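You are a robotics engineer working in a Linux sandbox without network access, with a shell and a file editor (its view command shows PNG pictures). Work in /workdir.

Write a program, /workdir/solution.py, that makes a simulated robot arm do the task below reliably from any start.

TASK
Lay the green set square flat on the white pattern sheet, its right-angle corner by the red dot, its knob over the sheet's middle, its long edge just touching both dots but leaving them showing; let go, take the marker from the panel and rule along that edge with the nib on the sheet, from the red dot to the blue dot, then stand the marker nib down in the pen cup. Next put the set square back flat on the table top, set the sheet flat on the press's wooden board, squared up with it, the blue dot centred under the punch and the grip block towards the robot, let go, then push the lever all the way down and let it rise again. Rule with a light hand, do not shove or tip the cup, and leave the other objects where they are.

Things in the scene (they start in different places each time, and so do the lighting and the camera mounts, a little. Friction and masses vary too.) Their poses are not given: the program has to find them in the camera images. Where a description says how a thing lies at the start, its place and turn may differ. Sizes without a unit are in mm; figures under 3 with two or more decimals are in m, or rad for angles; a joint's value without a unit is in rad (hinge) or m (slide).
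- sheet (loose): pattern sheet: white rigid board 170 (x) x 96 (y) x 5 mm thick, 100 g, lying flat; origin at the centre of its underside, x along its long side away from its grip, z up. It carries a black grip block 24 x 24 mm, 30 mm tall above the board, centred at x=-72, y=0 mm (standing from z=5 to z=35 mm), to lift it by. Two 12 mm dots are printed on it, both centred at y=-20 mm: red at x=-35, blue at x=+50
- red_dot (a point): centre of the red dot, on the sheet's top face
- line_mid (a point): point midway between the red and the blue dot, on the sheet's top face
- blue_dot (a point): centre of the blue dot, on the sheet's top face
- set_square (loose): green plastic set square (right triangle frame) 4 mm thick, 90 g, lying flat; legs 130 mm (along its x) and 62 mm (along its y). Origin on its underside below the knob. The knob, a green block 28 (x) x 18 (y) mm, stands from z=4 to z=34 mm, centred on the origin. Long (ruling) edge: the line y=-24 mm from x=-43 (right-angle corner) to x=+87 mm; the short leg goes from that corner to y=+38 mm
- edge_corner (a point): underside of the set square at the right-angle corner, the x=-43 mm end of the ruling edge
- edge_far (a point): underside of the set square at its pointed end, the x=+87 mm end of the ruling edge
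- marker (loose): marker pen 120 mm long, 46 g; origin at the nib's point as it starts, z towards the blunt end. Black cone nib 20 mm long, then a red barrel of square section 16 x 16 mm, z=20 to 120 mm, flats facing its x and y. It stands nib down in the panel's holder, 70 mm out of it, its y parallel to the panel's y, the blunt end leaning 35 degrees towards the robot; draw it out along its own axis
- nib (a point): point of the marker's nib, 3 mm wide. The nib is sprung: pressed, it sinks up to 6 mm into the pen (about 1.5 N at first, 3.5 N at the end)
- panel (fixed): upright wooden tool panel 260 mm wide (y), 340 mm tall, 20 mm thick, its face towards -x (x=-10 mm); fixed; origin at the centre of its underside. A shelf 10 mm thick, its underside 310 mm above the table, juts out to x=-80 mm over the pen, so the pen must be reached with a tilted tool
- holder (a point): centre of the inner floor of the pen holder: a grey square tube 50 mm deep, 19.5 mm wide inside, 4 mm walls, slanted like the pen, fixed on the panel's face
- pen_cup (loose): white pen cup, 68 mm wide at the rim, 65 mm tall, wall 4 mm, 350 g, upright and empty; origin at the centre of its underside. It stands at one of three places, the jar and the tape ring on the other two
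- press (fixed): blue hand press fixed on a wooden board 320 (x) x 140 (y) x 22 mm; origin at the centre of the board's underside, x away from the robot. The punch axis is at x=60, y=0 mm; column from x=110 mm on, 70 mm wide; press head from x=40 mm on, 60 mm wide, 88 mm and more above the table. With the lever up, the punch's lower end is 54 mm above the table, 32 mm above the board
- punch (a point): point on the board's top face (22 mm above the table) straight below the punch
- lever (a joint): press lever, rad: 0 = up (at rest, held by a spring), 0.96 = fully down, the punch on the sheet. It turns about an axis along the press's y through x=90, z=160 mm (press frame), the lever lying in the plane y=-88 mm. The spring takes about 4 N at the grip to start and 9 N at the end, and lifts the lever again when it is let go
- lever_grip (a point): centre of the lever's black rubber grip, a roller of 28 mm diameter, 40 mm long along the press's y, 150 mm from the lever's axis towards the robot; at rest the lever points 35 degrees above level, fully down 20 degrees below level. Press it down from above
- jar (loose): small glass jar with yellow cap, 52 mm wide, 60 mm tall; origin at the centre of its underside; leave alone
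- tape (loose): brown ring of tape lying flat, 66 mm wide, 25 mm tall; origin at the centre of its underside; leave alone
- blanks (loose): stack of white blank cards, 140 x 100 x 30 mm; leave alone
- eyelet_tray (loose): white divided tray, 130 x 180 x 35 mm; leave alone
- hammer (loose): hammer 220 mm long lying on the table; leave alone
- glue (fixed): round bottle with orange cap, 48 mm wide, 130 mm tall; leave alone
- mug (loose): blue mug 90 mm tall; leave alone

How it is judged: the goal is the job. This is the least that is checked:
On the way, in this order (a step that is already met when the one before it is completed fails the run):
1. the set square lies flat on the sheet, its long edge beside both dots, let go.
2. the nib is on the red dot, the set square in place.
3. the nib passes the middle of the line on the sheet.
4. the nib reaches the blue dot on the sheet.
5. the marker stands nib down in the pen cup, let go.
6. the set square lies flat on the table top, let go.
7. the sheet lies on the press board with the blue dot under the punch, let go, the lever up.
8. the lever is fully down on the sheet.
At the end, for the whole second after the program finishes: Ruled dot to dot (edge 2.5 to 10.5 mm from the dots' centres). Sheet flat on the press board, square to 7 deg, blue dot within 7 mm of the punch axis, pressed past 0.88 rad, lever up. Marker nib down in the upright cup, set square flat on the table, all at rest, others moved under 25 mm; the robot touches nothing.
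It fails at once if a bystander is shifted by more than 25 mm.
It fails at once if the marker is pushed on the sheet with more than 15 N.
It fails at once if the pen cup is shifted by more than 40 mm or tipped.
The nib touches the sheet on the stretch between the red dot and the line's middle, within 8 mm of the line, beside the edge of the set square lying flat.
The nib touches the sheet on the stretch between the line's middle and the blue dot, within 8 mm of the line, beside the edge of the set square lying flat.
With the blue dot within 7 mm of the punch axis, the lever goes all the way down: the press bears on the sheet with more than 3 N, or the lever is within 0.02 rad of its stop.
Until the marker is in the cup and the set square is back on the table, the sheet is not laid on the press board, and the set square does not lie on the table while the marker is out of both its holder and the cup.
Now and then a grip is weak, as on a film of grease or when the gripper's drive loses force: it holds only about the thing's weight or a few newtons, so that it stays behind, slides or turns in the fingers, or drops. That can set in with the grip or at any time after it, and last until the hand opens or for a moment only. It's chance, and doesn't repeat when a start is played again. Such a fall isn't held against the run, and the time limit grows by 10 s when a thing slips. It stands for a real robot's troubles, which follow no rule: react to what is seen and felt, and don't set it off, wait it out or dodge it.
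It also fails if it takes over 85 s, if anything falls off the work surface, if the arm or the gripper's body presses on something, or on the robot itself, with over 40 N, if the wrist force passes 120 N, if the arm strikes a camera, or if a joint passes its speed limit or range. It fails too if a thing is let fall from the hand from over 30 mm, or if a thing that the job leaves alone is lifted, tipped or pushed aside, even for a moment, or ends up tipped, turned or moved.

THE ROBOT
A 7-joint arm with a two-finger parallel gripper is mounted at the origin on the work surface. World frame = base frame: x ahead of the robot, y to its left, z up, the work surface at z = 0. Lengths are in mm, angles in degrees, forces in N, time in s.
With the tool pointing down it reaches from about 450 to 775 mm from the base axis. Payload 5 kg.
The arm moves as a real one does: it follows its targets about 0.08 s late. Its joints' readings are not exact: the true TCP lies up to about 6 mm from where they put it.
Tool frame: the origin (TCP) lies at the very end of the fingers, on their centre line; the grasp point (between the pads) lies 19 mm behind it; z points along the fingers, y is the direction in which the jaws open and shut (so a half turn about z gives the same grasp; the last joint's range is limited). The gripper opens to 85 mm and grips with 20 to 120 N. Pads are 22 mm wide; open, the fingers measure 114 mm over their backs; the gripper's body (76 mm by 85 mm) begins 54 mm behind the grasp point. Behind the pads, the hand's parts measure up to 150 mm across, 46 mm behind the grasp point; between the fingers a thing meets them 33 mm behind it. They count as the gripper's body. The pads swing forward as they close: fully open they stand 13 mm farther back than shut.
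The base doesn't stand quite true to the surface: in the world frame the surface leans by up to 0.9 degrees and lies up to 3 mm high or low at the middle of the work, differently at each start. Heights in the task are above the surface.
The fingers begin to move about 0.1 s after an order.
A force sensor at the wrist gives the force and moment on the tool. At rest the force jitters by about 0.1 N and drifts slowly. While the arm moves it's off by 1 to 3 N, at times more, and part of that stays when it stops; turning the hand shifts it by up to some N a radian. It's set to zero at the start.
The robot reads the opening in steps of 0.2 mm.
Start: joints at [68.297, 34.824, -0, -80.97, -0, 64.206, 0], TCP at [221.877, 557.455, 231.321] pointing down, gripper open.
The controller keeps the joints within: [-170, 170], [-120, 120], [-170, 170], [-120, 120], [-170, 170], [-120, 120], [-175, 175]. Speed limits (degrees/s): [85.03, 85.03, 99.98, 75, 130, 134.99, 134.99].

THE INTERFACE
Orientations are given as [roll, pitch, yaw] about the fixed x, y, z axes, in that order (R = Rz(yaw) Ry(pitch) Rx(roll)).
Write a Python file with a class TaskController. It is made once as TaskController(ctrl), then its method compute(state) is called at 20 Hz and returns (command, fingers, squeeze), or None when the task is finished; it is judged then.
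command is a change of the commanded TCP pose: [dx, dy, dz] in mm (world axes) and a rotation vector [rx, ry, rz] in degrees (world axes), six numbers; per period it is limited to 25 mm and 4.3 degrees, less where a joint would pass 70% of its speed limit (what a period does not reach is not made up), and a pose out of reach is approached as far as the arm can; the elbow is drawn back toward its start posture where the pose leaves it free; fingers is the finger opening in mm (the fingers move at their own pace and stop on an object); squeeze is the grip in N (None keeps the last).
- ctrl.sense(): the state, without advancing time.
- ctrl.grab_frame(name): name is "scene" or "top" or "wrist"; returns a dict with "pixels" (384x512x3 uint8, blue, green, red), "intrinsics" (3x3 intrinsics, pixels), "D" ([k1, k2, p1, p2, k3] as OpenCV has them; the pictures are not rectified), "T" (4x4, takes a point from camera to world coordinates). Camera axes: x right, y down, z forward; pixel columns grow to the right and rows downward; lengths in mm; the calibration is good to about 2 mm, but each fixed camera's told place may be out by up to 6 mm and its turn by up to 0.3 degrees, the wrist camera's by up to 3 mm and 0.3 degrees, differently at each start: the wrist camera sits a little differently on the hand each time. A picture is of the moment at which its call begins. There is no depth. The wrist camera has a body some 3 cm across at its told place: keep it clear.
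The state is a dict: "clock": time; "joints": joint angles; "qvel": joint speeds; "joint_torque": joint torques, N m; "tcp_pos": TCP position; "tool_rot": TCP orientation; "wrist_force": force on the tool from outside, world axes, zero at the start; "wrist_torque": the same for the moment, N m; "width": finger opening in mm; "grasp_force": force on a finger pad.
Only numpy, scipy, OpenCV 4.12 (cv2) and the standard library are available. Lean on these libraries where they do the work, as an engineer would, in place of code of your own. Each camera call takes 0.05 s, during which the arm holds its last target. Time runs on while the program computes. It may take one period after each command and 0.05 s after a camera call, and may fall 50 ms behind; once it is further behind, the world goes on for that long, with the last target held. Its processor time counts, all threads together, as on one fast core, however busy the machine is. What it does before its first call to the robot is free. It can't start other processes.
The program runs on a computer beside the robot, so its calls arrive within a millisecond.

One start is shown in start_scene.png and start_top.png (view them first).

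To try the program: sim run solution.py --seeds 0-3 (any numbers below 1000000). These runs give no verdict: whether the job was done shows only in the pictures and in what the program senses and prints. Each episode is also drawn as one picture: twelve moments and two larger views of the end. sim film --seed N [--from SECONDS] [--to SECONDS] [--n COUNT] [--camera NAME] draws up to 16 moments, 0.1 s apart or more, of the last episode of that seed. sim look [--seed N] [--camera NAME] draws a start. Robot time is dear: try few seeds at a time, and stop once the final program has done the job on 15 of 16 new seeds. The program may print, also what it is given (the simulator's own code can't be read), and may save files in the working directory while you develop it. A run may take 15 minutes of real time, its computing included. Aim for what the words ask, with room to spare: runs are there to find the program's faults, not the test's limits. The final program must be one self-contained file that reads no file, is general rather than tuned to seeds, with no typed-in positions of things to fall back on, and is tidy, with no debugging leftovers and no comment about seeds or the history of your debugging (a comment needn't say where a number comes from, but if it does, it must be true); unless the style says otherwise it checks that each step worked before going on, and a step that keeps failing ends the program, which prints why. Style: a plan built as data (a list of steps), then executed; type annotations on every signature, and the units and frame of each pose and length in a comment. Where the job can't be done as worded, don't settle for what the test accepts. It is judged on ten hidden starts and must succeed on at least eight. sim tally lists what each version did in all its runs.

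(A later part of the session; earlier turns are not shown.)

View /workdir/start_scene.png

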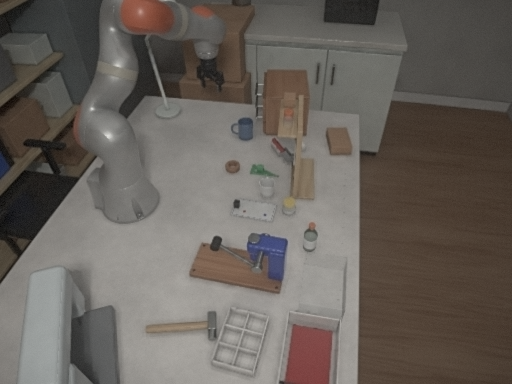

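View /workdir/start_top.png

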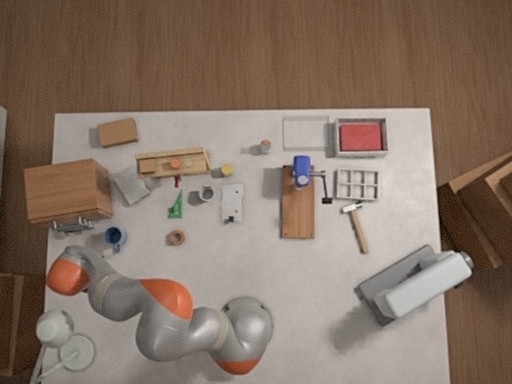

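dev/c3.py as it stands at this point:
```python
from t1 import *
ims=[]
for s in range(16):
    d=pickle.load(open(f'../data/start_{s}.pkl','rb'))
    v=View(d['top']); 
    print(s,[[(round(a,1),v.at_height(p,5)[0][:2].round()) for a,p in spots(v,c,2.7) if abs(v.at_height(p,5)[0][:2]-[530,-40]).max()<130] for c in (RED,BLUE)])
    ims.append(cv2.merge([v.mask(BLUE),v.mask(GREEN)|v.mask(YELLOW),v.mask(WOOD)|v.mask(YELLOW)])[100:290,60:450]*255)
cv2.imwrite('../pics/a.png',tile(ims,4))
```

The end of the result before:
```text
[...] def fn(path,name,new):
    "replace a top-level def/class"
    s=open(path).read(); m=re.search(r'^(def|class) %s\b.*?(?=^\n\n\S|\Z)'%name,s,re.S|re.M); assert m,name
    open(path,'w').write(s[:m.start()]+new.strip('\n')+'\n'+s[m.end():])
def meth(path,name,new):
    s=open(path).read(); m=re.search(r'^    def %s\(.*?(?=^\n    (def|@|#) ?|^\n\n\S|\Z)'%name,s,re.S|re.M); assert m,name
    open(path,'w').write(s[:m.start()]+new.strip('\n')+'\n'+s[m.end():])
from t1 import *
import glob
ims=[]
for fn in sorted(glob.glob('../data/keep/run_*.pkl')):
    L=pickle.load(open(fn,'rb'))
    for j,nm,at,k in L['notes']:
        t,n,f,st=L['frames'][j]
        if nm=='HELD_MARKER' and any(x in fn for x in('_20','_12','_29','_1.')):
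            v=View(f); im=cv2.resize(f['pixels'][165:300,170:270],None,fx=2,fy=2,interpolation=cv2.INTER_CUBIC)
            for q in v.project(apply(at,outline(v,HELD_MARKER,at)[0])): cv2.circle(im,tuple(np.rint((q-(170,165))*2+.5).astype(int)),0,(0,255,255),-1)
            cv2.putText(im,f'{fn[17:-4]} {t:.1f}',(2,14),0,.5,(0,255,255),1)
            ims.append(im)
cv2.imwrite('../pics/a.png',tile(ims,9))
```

```bash
cd /workdir/dev && cat t1.py | head -30; ls ../data/keep ../data | head -150 | tr '\n' ' '; cp -n ../data/run_10[0-5].pkl ../data/keep/; grep -nE "HELD|FAULT|held marker|nibshift| MARKER|step" ../data/run_100.txt ../data/run_104.txt
```

```text
import part1,time
from part1 import *
from common import *
np.set_printoptions(precision=1,suppress=True,linewidth=200)
N=[]
part1.note=lambda *a:N.append(a)
P=lambda T:None if T is None else np.r_[T[:3,3],Rotation.from_matrix(T[:3,:3]).as_euler('xyz',degrees=True)]
if __name__=='__main__':
  for s in range(40):
    d=pickle.load(open(f'../data/start_{s}.pkl','rb')); t=time.process_time()
    top,sc=View(d['top']),View(d['scene'])
    print(s,P(spot_square(top))[[0,1,5]],P(spot_sheet(top))[[0,1,5]],P(spot_press(top))[[0,1,5]],spot_marker(top,sc,90),spot_cup(top,sc,spot_press(top),spot_marker(top,sc,90))[0][:2],np.array([r[0]*10 for r in N[-1][1]]),[n for n in N if n[0]=="sheet"][-1][1]*10,[(p.mean(0)[:2],len(p)) for p in patches(top,YELLOW,60)],round(time.process_time()-t,2))
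../data: keep p1_0.pkl p1_10.pkl p1_2.pkl p1_5.pkl run_0.pkl run_0.txt run_1.pkl run_1.txt run_100.pkl run_100.txt run_101.pkl run_101.txt run_102.pkl run_102.txt run_103.pkl run_103.txt run_104.pkl run_104.txt run_105.pkl run_105.txt run_12.pkl run_12.txt run_2.pkl run_2.txt run_20.pkl run_20.txt run_29.pkl run_29.txt run_3.pkl run_3.txt run_34.pkl run_34.txt run_4.pkl run_4.txt run_5.pkl run_5.txt run_6.pkl run_6.txt run_7.pkl run_7.txt run_8.pkl run_8.txt start_0.pkl start_1.pkl start_10.pkl start_11.pkl start_12.pkl start_13.pkl start_14.pkl start_15.pkl start_16.pkl start_17.pkl start_18.pkl start_19.pkl start_2.pkl start_20.pkl start_21.pkl start_22.pkl start_23.pkl start_24.pkl start_25.pkl start_26.pkl start_27.pkl start_28.pkl start_29.pkl start_3.pkl start_30.pkl start_31.pkl start_32.pkl start_33.pkl start_34.pkl start_35.pkl start_36.pkl start_37.pkl start_38.pkl start_39.pkl start_4.pkl start_5.pkl start_6.pkl start_7.pkl start_8.pkl start_9.pkl  ../data/keep: run_0.pkl run_1.pkl run_12.pkl run_2.pkl run_20.pkl run_29.pkl run_34.pkl run_6.pkl ../data/run_100.txt:1:0.00 step survey the table
../data/run_100.txt:9:1.63 step take the set square
../data/run_100.txt:14:4.39 step lay the set square on the sheet
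../data/run_100.txt:22:9.29 step take the marker
../data/run_100.txt:25:13.24 fit HELD_MARKER [626.6 303.6 122.2   0.  -34.1   4.6] 18 33
../data/run_100.txt:26:13.24 held marker [-0.3 -0.   0.5] 1.5 [-3.1  0.  87.5]
../data/run_100.txt:27:14.34 fit HELD_MARKER [595.8 301.2 166.    0.  -34.3   4.6] 15 33
../data/run_100.txt:28:14.34 held marker [-0.3 -0.   0.2] 1.3 [-2.8  0.  87.9]
../data/run_100.txt:29:14.34 step bring the marker to the sheet
../data/run_100.txt:30:16.04 fit HELD_MARKER [428.6 -52.4  68.2  -0.   12.8   2.6] 8 29
../data/run_100.txt:31:16.04 FAULT the held marker is not seen where it should be
../data/run_100.txt:32:16.59 step take the marker
../data/run_100.txt:33:16.59 fit HELD_MARKER [446.6 -51.8  61.   -0.    2.3   2.7] 16 33
../data/run_100.txt:35:17.63 fit HELD_MARKER [490.7 114.7 104.    0.    8.2 -19.9] 10 34
../data/run_100.txt:39:22.43 fit MARKER [465.4 135.6   5.6  -3.8 -33.5 156.9] 85 114
../data/run_100.txt:41:23.78 fit MARKER [464.2 133.2   7.1  -2.  -33.6 156.6] 17 45
../data/run_100.txt:42:23.78 FAULT the marker is not seen where it should be
../data/run_100.txt:43:24.43 step take the marker
../data/run_100.txt:44:26.38 fit MARKER [465.4 135.6   5.8  -3.9 -33.5 157. ] 85 114
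../data/run_100.txt:46:27.73 fit MARKER [463.7 132.6   7.2  -1.8 -33.6 156.7] 16 45
../data/run_100.txt:47:27.73 FAULT the marker is not seen where it should be
../data/run_100.txt:48:28.38 step take the marker
../data/run_100.txt:49:30.33 fit MARKER [465.5 135.8   5.8  -4.4 -33.4 157.6] 86 114
../data/run_100.txt:51:31.68 fit MARKER [463.3 131.8   7.2  -1.7 -33.6 157.3] 15 45
../data/run_100.txt:52:31.68 FAULT the marker is not seen where it should be
../data/run_100.txt:53:32.33 step take the marker
../data/run_100.txt:54:34.28 fit MARKER [465.6 135.7   5.8  -4.5 -33.3 157.8] 85 114
../data/run_100.txt:56:35.68 fit MARKER [464.  133.    7.   -2.4 -33.4 157.5] 15 45
../data/run_100.txt:57:35.68 FAULT the marker is not seen where it should be
../data/run_100.txt:58:36.33 step take the marker
../data/run_100.txt:59:38.28 fit MARKER [465.4 135.5   5.8  -4.  -33.5 157.3] 85 114
../data/run_100.txt:61:39.63 fit MARKER [464.1 133.2   7.1  -2.3 -33.5 157. ] 15 45
../data/run_100.txt:62:39.63 FAULT the marker is not seen where it should be
../data/run_100.txt:63:40.28 step take the marker
../data/run_100.txt:64:42.23 fit MARKER [465.3 135.3   5.8  -3.8 -33.5 157.1] 87 114
../data/run_100.txt:66:43.64 fit MARKER [463.8 132.7   7.2  -1.8 -33.5 156.8] 15 45
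../data/run_100.txt:67:43.64 FAULT the marker is not seen where it should be
../data/run_104.txt:1:0.00 step survey the table
../data/run_104.txt:9:1.70 step take the set square
../data/run_104.txt:14:4.41 step lay the set square on the sheet
../data/run_104.txt:22:8.86 step take the marker
../data/run_104.txt:25:12.66 fit HELD_MARKER [631.2 264.6 125.4   0.  -34.6  -0.7] 22 34
../data/run_104.txt:26:12.66 held marker [-0.8 -0.   1.4] 1.1 [-2.8  0.1 86.5]
../data/run_104.txt:27:13.76 fit HELD_MARKER [599.7 265.1 169.1   0.  -34.6  -0.7] 29 34
../data/run_104.txt:28:13.76 held marker [-0.8 -0.   1.4] 1.1 [-2.8  0.1 86.5]
../data/run_104.txt:29:13.76 step bring the marker to the sheet
../data/run_104.txt:30:15.31 fit HELD_MARKER [495.3 -12.3  59.9  -0.    0.6  -8.2] 18 33
../data/run_104.txt:31:15.31 held marker [-0.8 -0.1  1.3] 1.1 [-2.9  0.1 86.7]
../data/run_104.txt:32:15.31 step see that the set square is still in place
../data/run_104.txt:36:15.31 step rule the line
../data/run_104.txt:39:22.56 fit HELD_MARKER [565.9 -22.4  66.    0.   10.4  -8.1] 13 30
../data/run_104.txt:40:22.56 nibshift [-17.5  -0.1  -7.2]
../data/run_104.txt:41:22.56 FAULT the nib did not stay on the line
../data/run_104.txt:42:23.11 step take the marker
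../data/run_104.txt:43:23.11 fit HELD_MARKER [564.1 -22.2  66.2   0.   11.2  -8.1] 12 30
../data/run_104.txt:45:24.54 fit HELD_MARKER [546.2 221.5 107.1  -0.  -19.8   0. ] 21 34
../data/run_104.txt:49:29.49 fit MARKER [556.3 224.3   6.5  -0.8 -32.6   0.6] 91 107
../data/run_104.txt:51:30.24 fit MARKER [557.8 226.6   4.6   0.7 -33.3  -0.2] 37 50
../data/run_104.txt:52:31.99 fit HELD_MARKER [548.  226.3  20.4   0.  -34.1   1. ] 32 47
../data/run_104.txt:53:31.99 held marker [-0.9 -0.1  0.6] -0.7 [12.6  0.2 86.5]
../data/run_104.txt:54:33.29 fit HELD_MARKER [511.9 229.7  86.3  -0.1 -34.    1. ] 35 47
../data/run_104.txt:55:33.29 held marker [-0.9 -0.1  0.6] -0.7 [12.6  0.1 86.5]
../data/run_104.txt:56:33.29 step bring the marker to the sheet
../data/run_104.txt:59:35.39 fit HELD_MARKER [508.6 -14.2  60.6   0.   -1.   -8.1] 21 45
../data/run_104.txt:60:35.39 held marker [-0.9 -0.1  0.6] -0.7 [12.6  0.2 86.5]
../data/run_104.txt:61:35.39 step see that the set square is still in place
../data/run_104.txt:65:35.39 step rule the line
../data/run_104.txt:68:42.84 fit HELD_MARKER [580.4 -24.5  60.9   0.   -0.8  -8.1] 20 47
../data/run_104.txt:69:42.84 nibshift [0. 0. 0.]
../data/run_104.txt:70:42.84 step stand the marker in the cup
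../data/run_104.txt:72:44.14 fit HELD_MARKER [515.3 224.5 104.3   0.  -16.8   0.1] 28 47
../data/run_104.txt:76:47.79 step put the set square back
../data/run_104.txt:86:55.52 step measure the press
../data/run_104.txt:88:57.67 step take the sheet
../data/run_104.txt:93:60.57 step lay the sheet on the press
../data/run_104.txt:101:64.92 step work the lever
```

```bash
cd /workdir/dev && cat > c10.py <<'E'
from t1 import *
import glob
ims=[]
for fn in ['100','104','101','20']:
    L=pickle.load(open(f'../data/keep/run_{fn}.pkl','rb'))
    for j,nm,at,k in L['notes'][:]:
        t,n,f,st=L['frames'][j]
        if nm=='HELD_MARKER' and 14<t<25:
            v=View(f); R=(slice(170,290),slice(180,260))
            im=cv2.resize(f['pixels'][R],None,fx=3,fy=3,interpolation=cv2.INTER_CUBIC); im2=im.copy()
            for q in v.project(apply(at,outline(v,HELD_MARKER,at)[0])): cv2.circle(im2,tuple(np.rint((q-(180,170))*3+1).astype(int)),0,(0,255,255),-1)
            cv2.putText(im,f'{fn} {t:.1f}',(2,14),0,.5,(0,255,255),1)
            ti=cv2.applyColorMap((v.tint(RED)[R]*6+40).clip(0,255).astype(np.uint8),cv2.COLORMAP_JET)
            ims.append(np.hstack([im2,cv2.resize(ti,None,fx=3,fy=3)]));cv2.putText(ims[-1],f'{fn} {t:.1f}',(2,14),0,.5,(0,255,255),1)
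cv2.imwrite('../pics/a.png',tile(ims[:12],4))
E
python3 c10.py
```

View /workdir/pics/a.png

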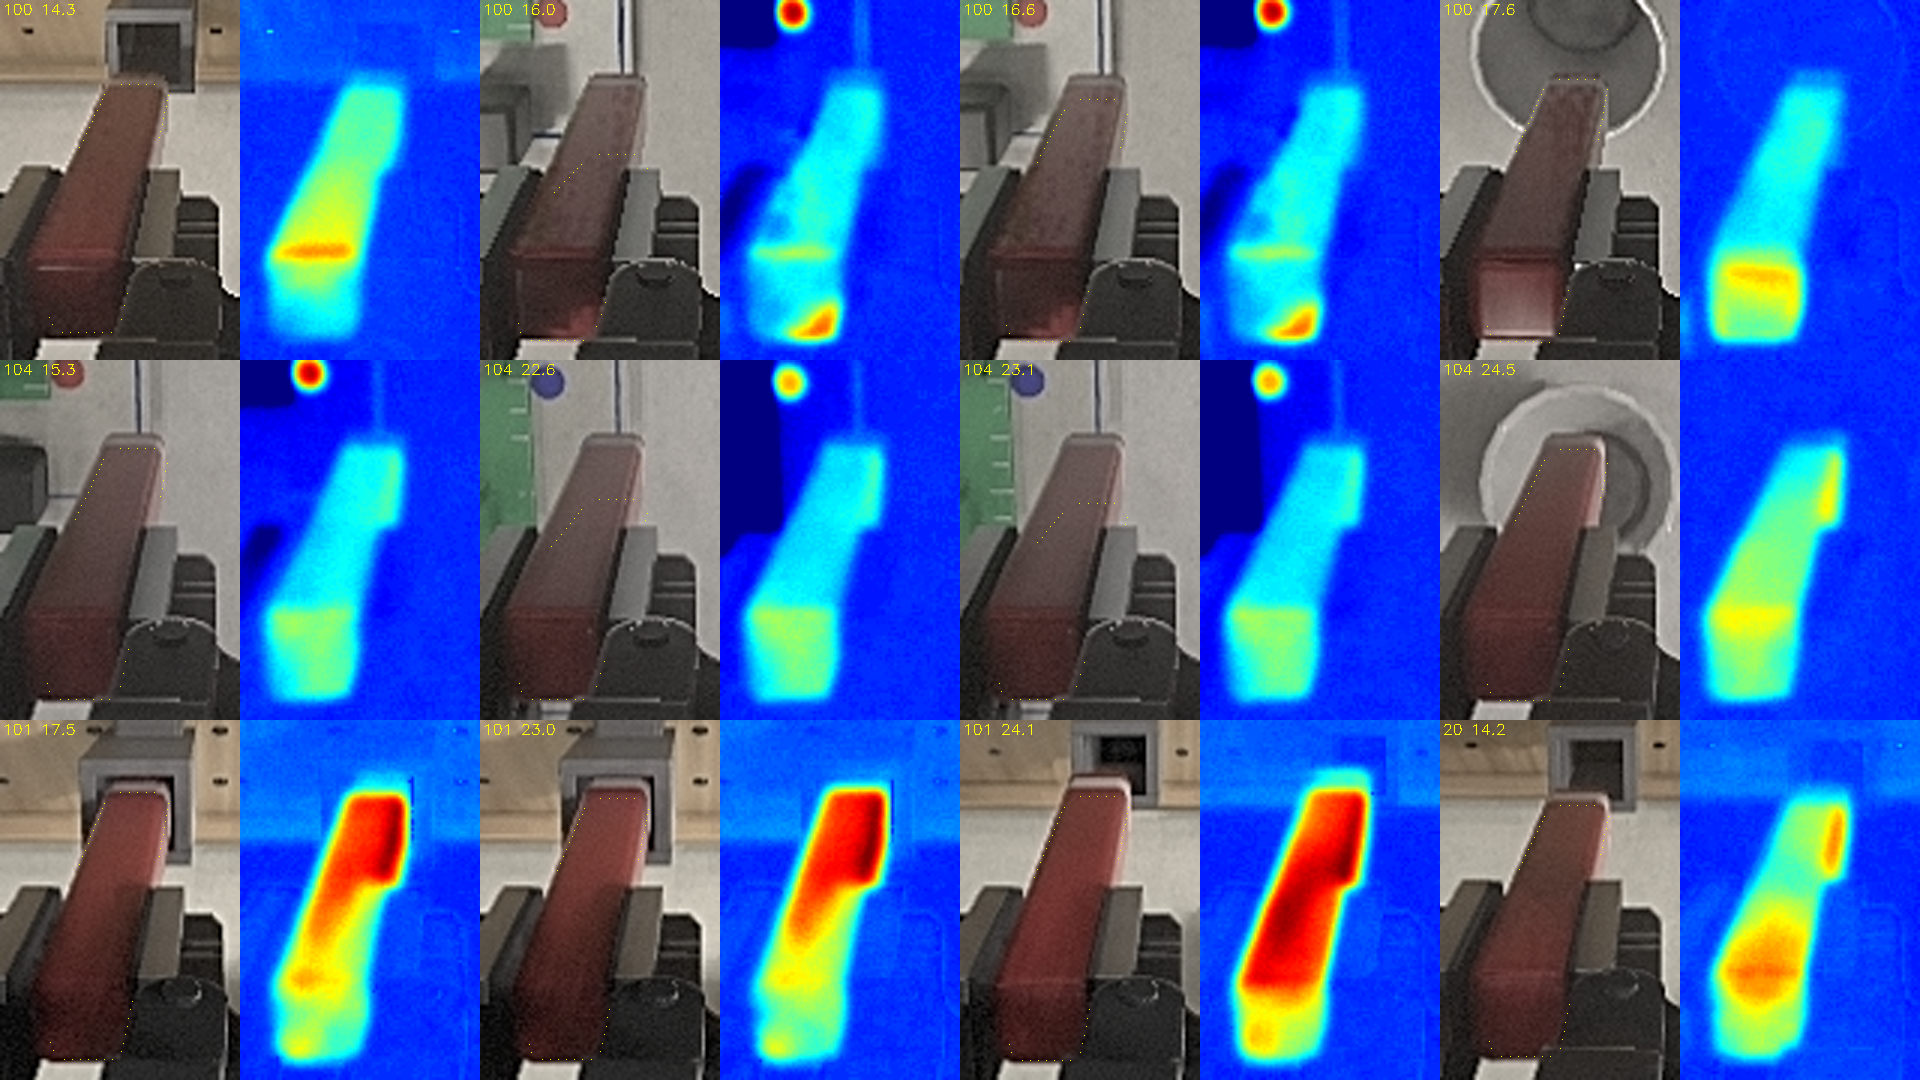

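```bash
cd /workdir/dev && cat > c11.py <<'E'
from t1 import *
import glob,sys
def turned(at,pivot,pitch,roll=0): return at @ pose(pivot,0,pitch,roll) @ pose(np.negative(pivot))
pads=(0,0,104); ims=[]
for fn in sorted(glob.glob('../data/keep/run_*.pkl')):
    L=pickle.load(open(fn,'rb')); out=[]
    for j,nm,at,k in L['notes']:
        t,n,f,st=L['frames'][j]
        if nm!='HELD_MARKER': continue
        v=View(f); r,p,y=st['tool_rot']; tool=pose(st['tcp_pos'],y,p,r)
        if not out or abs(st['width']-16)>3 or 1:
            old=within(tool,at)
        # camera shift: from logged pose, make y zero
        if not out: g=old
        base=tool@g
        res=[]
        for col in (FAINT_RED,Colour(RED.mix,0,18,0.08),Colour(RED.mix,0,15,0.05)):
            sh=HELD_MARKER._replace(colour=col)
            slips=[turned(base@pose((0,0,s)),pads,tu) for s in range(-24,21,6) for tu in range(-60,61,4)]
            N.clear(); fit([v],sh,best_overlap([v],sh,[base]+slips,favour=.15),Slack((0.7,2,3),(0.05,2,0.2),pads),.3)
            n=N[-1]; res.append(f'{within(tool,n[3])[[0,2],3]} {n[4]}/{n[5]}')
        out.append(1); print(fn[17:-4],round(t,1),old[[0,2],3],*res,sep='\t')
E
python3 c11.py
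```

```text
0	18.8	[-1.8 86. ]	[-1.8 85.8] 35/39	[-1.8 85.8] 35/39	[-1.8 85.8] 35/39
0	19.9	[-2.1 86.4]	[-1.8 86.2] 36/39	[-1.8 86.2] 36/39	[-1.8 86.2] 36/39
0	21.6	[-2.1 86.6]	[-2.  86.4] 36/39	[-2.  86.4] 36/39	[-2.  86.4] 36/39
0	28.8	[-2.  86.2]	[-1.7 86.1] 35/38	[-1.7 86.1] 35/38	[-1.7 86.1] 35/38
0	30.5	[-1.7 86. ]	[-1.8 85.8] 37/39	[-1.8 85.8] 37/39	[-1.8 85.8] 37/39
1	12.5	[-2.9 86.5]	[-3.2 86.5] 29/33	[-3.2 86.5] 29/33	[-3.2 86.5] 29/33
1	13.6	[-2.7 86.4]	[-2.7 86.7] 30/33	[-2.7 86.7] 30/33	[-2.7 86.7] 30/33
1	15.2	[-4.3 86. ]	[-2.4 85.8] 19/34	[-2.4 85.8] 19/34	[-2.4 85.8] 19/34
1	22.3	[-3.9 86. ]	[-2.1 86. ] 21/34	[-2.1 86. ] 21/34	[-2.1 86. ] 21/34
1	23.3	[-2.2 86.3]	[-1.8 85.8] 27/34	[-1.8 85.8] 27/34	[-1.8 85.8] 27/34
100	13.2	[-3.1 87.5]	[-2.8 86.8] 19/33	[-2.8 86.8] 19/33	[-2.8 86.8] 19/33
100	14.3	[-2.8 87.9]	[-2.6 87.5] 15/33	[-2.6 87.5] 15/33	[-2.6 87.5] 15/33
100	16.0	[-25.4  77.9]	[-6.7 85.3] 14/33	[-6.7 85.3] 14/33	[-6.7 85.3] 14/33
100	16.6	[-7.4 85.5]	[-6.9 85.1] 16/33	[-6.9 85.1] 16/33	[-6.9 85.1] 16/33
100	17.6	[ 0.2 85.9]	[-3.3 85.5] 11/34	[-3.3 85.5] 11/34	[-3.3 85.5] 11/34
101	12.6	[-1.9 87.9]	[-1.8 87.8] 36/40	[-1.8 87.8] 36/40	[-1.8 87.8] 36/40
101	17.5	[ 1.9 88. ]	[ 2.1 87.7] 32/41	[ 2.1 87.7] 32/41	[ 2.1 87.7] 32/41
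101	23.0	[ 0.1 87. ]	[ 3.4 88. ] 28/42	[ 3.4 88. ] 28/42	[ 3.4 88. ] 28/42
101	24.1	[ 0.7 86.9]	[ 3.1 87.8] 36/41	[ 3.1 87.8] 36/41	[ 3.1 87.8] 36/41
101	26.1	[ 0.3 86. ]	[ 4.  87.3] 29/40	[ 4.  87.3] 29/40	[ 4.  87.3] 29/40
101	33.0	[-0.1 86.2]	[ 4.2 87. ] 30/42	[ 4.2 87. ] 30/42	[ 4.2 87. ] 30/42
101	34.7	[ 0.5 87.1]	[ 3.4 88. ] 37/40	[ 3.4 88. ] 37/40	[ 3.4 88. ] 37/40
102	12.7	[-2.  86.8]	[-1.7 86.7] 24/33	[-1.7 86.7] 24/33	[-1.7 86.7] 24/33
102	13.8	[-2. 87.]	[-1.7 86.8] 25/34	[-1.7 86.8] 25/34	[-1.7 86.8] 25/34
102	15.4	[-1.6 87.1]	[-1.4 86.8] 23/35	[-1.4 86.8] 23/35	[-1.4 86.8] 23/35
102	22.6	[-1.9 87.4]	[-1.5 86.9] 26/36	[-1.5 86.9] 26/36	[-1.5 86.9] 26/36
102	23.9	[-1.9 87. ]	[-1.3 86.5] 20/34	[-1.3 86.5] 20/34	[-1.3 86.5] 20/34
103	12.2	[-2.6 86.9]	[-2.4 87.2] 30/38	[-2.4 87.2] 30/38	[-2.4 87.2] 30/38
103	13.3	[-1.9 87.4]	[-1.9 87.5] 34/39	[-1.9 87.5] 34/39	[-1.9 87.5] 34/39
103	14.9	[-2.2 86. ]	[-1.4 85.9] 23/39	[-1.4 85.9] 23/39	[-1.4 85.9] 23/39
103	22.2	[-8.1 82. ]	[-2.6 85.8] 19/39	[-2.6 85.8] 19/39	[-2.6 85.8] 19/39
103	24.1	[-3.5 85.9]	[-2.6 85.8] 22/39	[-2.6 85.8] 22/39	[-2.6 85.8] 22/39
104	12.7	[-2.8 86.5]	[-2.5 86.5] 21/33	[-2.5 86.5] 21/33	[-2.5 86.5] 21/33
104	13.8	[-2.9 86.7]	[-2.7 86.6] 30/34	[-2.7 86.6] 30/34	[-2.7 86.6] 30/34
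104	15.3	[-3.5 85.9]	[-3.5 86.4] 19/34	[-3.5 86.4] 19/34	[-3.5 86.4] 19/34
104	22.6	[-20.4  79.4]	[-56.8  58. ] 7/18	[-4.5 86.5] 21/33	[-4.5 86.5] 21/33
104	23.1	[-22.   79.2]	[-56.8  58. ] 7/17	[-5.1 86.3] 19/33	[-5.1 86.3] 19/33
104	24.5	[-3.9 86.2]	[-3.  86.6] 22/34	[-3.  86.6] 22/34	[-3.  86.6] 22/34
104	32.0	[12.6 86.5]	[13.3 82.4] 36/48	[13.3 82.4] 36/48	[13.3 82.4] 36/48
104	33.3	[12.6 86.5]	[13.2 82.5] 37/48	[13.3 82.5] 37/48	[13.3 82.5] 37/48
104	35.4	[ 9.5 85.4]	[ 2.5 82.3] 23/43	[13.7 81.5] 32/48	[13.7 81.5] 32/48
104	42.8	[ 9.1 85.4]	[ 2.8 82.3] 21/44	[13.5 83. ] 28/47	[13.6 81.7] 31/48
104	44.1	[10.7 86.1]	[13.4 82.2] 33/47	[13.4 82.2] 33/47	[13.4 82.2] 33/47
105	13.1	[-2.1 87.4]	[-2.  87.4] 31/38	[-2.  87.4] 31/38	[-2.  87.4] 31/38
105	14.2	[-2.4 87.2]	[-2.2 87.5] 34/39	[-2.2 87.5] 34/39	[-2.2 87.5] 34/39
105	16.0	[-2.1 87.1]	[-2.1 87.6] 32/38	[-2.1 87.6] 32/38	[-2.1 87.6] 32/38
105	23.2	[-2. 87.]	[-2.  87.3] 32/37	[-2.  87.3] 32/37	[-2.  87.3] 32/37
105	24.6	[-2.1 86.9]	[-2.1 87.1] 34/38	[-2.1 87.1] 34/38	[-2.1 87.1] 34/38
12	12.7	[-2.9 86. ]	[-2.8 85.8] 26/33	[-2.8 85.8] 26/33	[-2.8 85.8] 26/33
12	13.8	[-3.6 86.2]	[-3.3 86. ] 27/34	[-3.3 86. ] 27/34	[-3.3 86. ] 27/34
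12	15.5	[-47.5  63.8]	[-56.3  57.3] 6/18	[-3.  86.1] 22/33	[-3.  86.1] 22/33
12	16.1	[-47.5  63.8]	[-56.3  57.3] 6/18	[-3. 86.] 22/33	[-3. 86.] 22/33
12	17.7	[-3.5 86.1]	[-3.4 86. ] 29/34	[-3.4 86. ] 29/34	[-3.4 86. ] 29/34
12	25.0	[-0.5 88.4]	[-0.2 87.9] 27/37	[-0.2 87.9] 27/37	[-0.2 87.9] 27/37
12	26.3	[-0.3 88.8]	[ 0. 88.] 31/39	[ 0. 88.] 31/39	[ 0. 88.] 31/39
12	28.2	[ 0.  88.5]	[ 0.2 88.1] 28/38	[ 0.2 88.1] 28/38	[ 0.2 88.1] 28/38
12	35.3	[-4.7 86.7]	[ 1.1 88.1] 28/39	[ 1.1 88.1] 28/39	[ 1.1 88.1] 28/39
12	37.2	[-0.4 88.9]	[-0.2 87.9] 32/39	[-0.2 87.9] 32/39	[-0.2 87.9] 32/39
2	13.2	[-1.4 86. ]	[-1.6 86.2] 34/39	[-1.6 86.2] 34/39	[-1.6 86.2] 34/39
2	14.3	[-1.4 86.3]	[-1.8 86.6] 37/39	[-1.8 86.6] 37/39	[-1.8 86.6] 37/39
2	16.3	[-1.2 85.7]	[-1.8 86.5] 35/37	[-1.8 86.5] 35/37	[-1.8 86.5] 35/37
2	23.3	[ 1.5 86.8]	[-1.6 86.9] 36/38	[-1.6 86.9] 36/38	[-1.6 86.9] 36/38
2	24.1	[-1.1 86.1]	[-1.4 86.5] 27/39	[-1.4 86.5] 27/39	[-1.4 86.5] 27/39
20	13.1	[-1.1 87.1]	[-1. 87.] 24/39	[-1. 87.] 24/39	[-1. 87.] 24/39
20	14.2	[-2.8 87.1]	[-1.6 87.3] 29/39	[-1.6 87.3] 29/39	[-1.6 87.3] 29/39
20	15.9	[-57.2  59.7]	[-54.   59.6] 7/15	[-3.5 85.6] 9/32	[-3.5 85.6] 9/32
20	16.5	[-61.9  56.1]	[-53.9  59.5] 8/16	[-3.4 85.7] 9/31	[-3.4 85.7] 9/31
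20	17.9	[-3.4 86.5]	[-2.1 86.8] 21/33	[-2.1 86.8] 21/33	[-2.1 86.8] 21/33
20	25.6	[-0.3 89.2]	[ 0.4 88. ] 24/39	[ 0.4 88. ] 24/39	[ 0.4 88. ] 24/39
20	26.9	[-0.2 89.5]	[ 0.3 88.6] 23/38	[ 0.3 88.6] 23/38	[ 0.3 88.6] 23/38
20	29.4	[-3.3 85.8]	[-3.8 86.2] 9/32	[-3.8 86.2] 9/32	[-3.8 86.2] 9/32
20	29.9	[-3.3 85.7]	[-3.3 86.3] 11/31	[-3.3 86.3] 11/31	[-3.3 86.3] 11/31
20	31.4	[-1.1 87.2]	[-0.7 87.4] 18/39	[-0.7 87.4] 18/39	[-0.7 87.4] 18/39
20	39.7	[-0.1 88.6]	[ 0.5 88. ] 26/40	[ 0.5 88. ] 26/40	[ 0.5 88. ] 26/40
20	41.0	[-0.5 90.3]	[-0.2 89.9] 27/39	[-0.2 89.9] 27/39	[-0.2 89.9] 27/39
20	43.2	[-1.6 85.9]	[-4.4 86.4] 10/33	[-4.4 86.4] 10/33	[-4.4 86.4] 10/33
20	50.2	[-2.3 86.2]	[ 1.6 87.3] 24/40	[ 1.6 87.3] 24/40	[ 1.6 87.3] 24/40
20	51.7	[-2.4 86.3]	[-2.7 86.7] 15/33	[-2.7 86.7] 15/33	[-2.7 86.7] 15/33
29	12.9	[-0.1 87.6]	[ 0.  87.6] 34/40	[ 0.  87.6] 34/40	[ 0.  87.6] 34/40
29	14.1	[-0.4 88. ]	[-0.4 88.2] 36/39	[-0.4 88.2] 36/39	[-0.4 88.2] 36/39
29	15.8	[-0.3 87.2]	[-0.5 88. ] 38/40	[-0.5 88. ] 38/40	[-0.5 88. ] 38/40
29	22.7	[-0.1 87.8]	[-0.4 88.4] 36/40	[-0.4 88.4] 36/40	[-0.4 88.4] 36/40
29	23.6	[-0.5 87.5]	[-0.7 88.1] 35/39	[-0.7 88.1] 35/39	[-0.7 88.1] 35/39
34	18.7	[-2.4 85.9]	[-2.4 85.6] 29/33	[-2.4 85.6] 29/33	[-2.4 85.6] 29/33
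34	19.8	[-2.6 86.1]	[-2.5 85.7] 28/33	[-2.5 85.7] 28/33	[-2.5 85.7] 28/33
34	21.3	[-3.2 86.8]	[-2.8 85.9] 27/34	[-2.8 85.9] 27/34	[-2.8 85.9] 27/34
34	28.6	[-3.3 86. ]	[-2.2 85.6] 26/33	[-2.2 85.6] 26/33	[-2.2 85.6] 26/33
34	29.8	[-2.7 86.3]	[-2.4 85.5] 24/34	[-2.4 85.5] 24/34	[-2.4 85.5] 24/34
6	13.1	[-2.2 85.9]	[-2.2 85.8] 33/39	[-2.2 85.8] 33/39	[-2.2 85.8] 33/39
6	17.6	[ 2.9 86.5]	[ 2.6 86.2] 31/42	[ 2.6 86.2] 31/42	[ 2.6 86.2] 31/42
6	18.7	[ 2.8 86.6]	[ 2.5 86.3] 38/42	[ 2.5 86.3] 38/42	[ 2.5 86.3] 38/42
6	20.4	[ 2.9 86.7]	[-0.9 86.2] 29/41	[-0.9 86.2] 29/41	[-0.9 86.2] 29/41
6	27.5	[ 2.8 86.9]	[-1.5 86.5] 30/41	[-1.5 86.5] 30/41	[-1.5 86.5] 30/41
6	28.2	[ 2.8 86.5]	[ 2.6 86.3] 36/43	[ 2.6 86.3] 36/43	[ 2.6 86.3] 36/43
```

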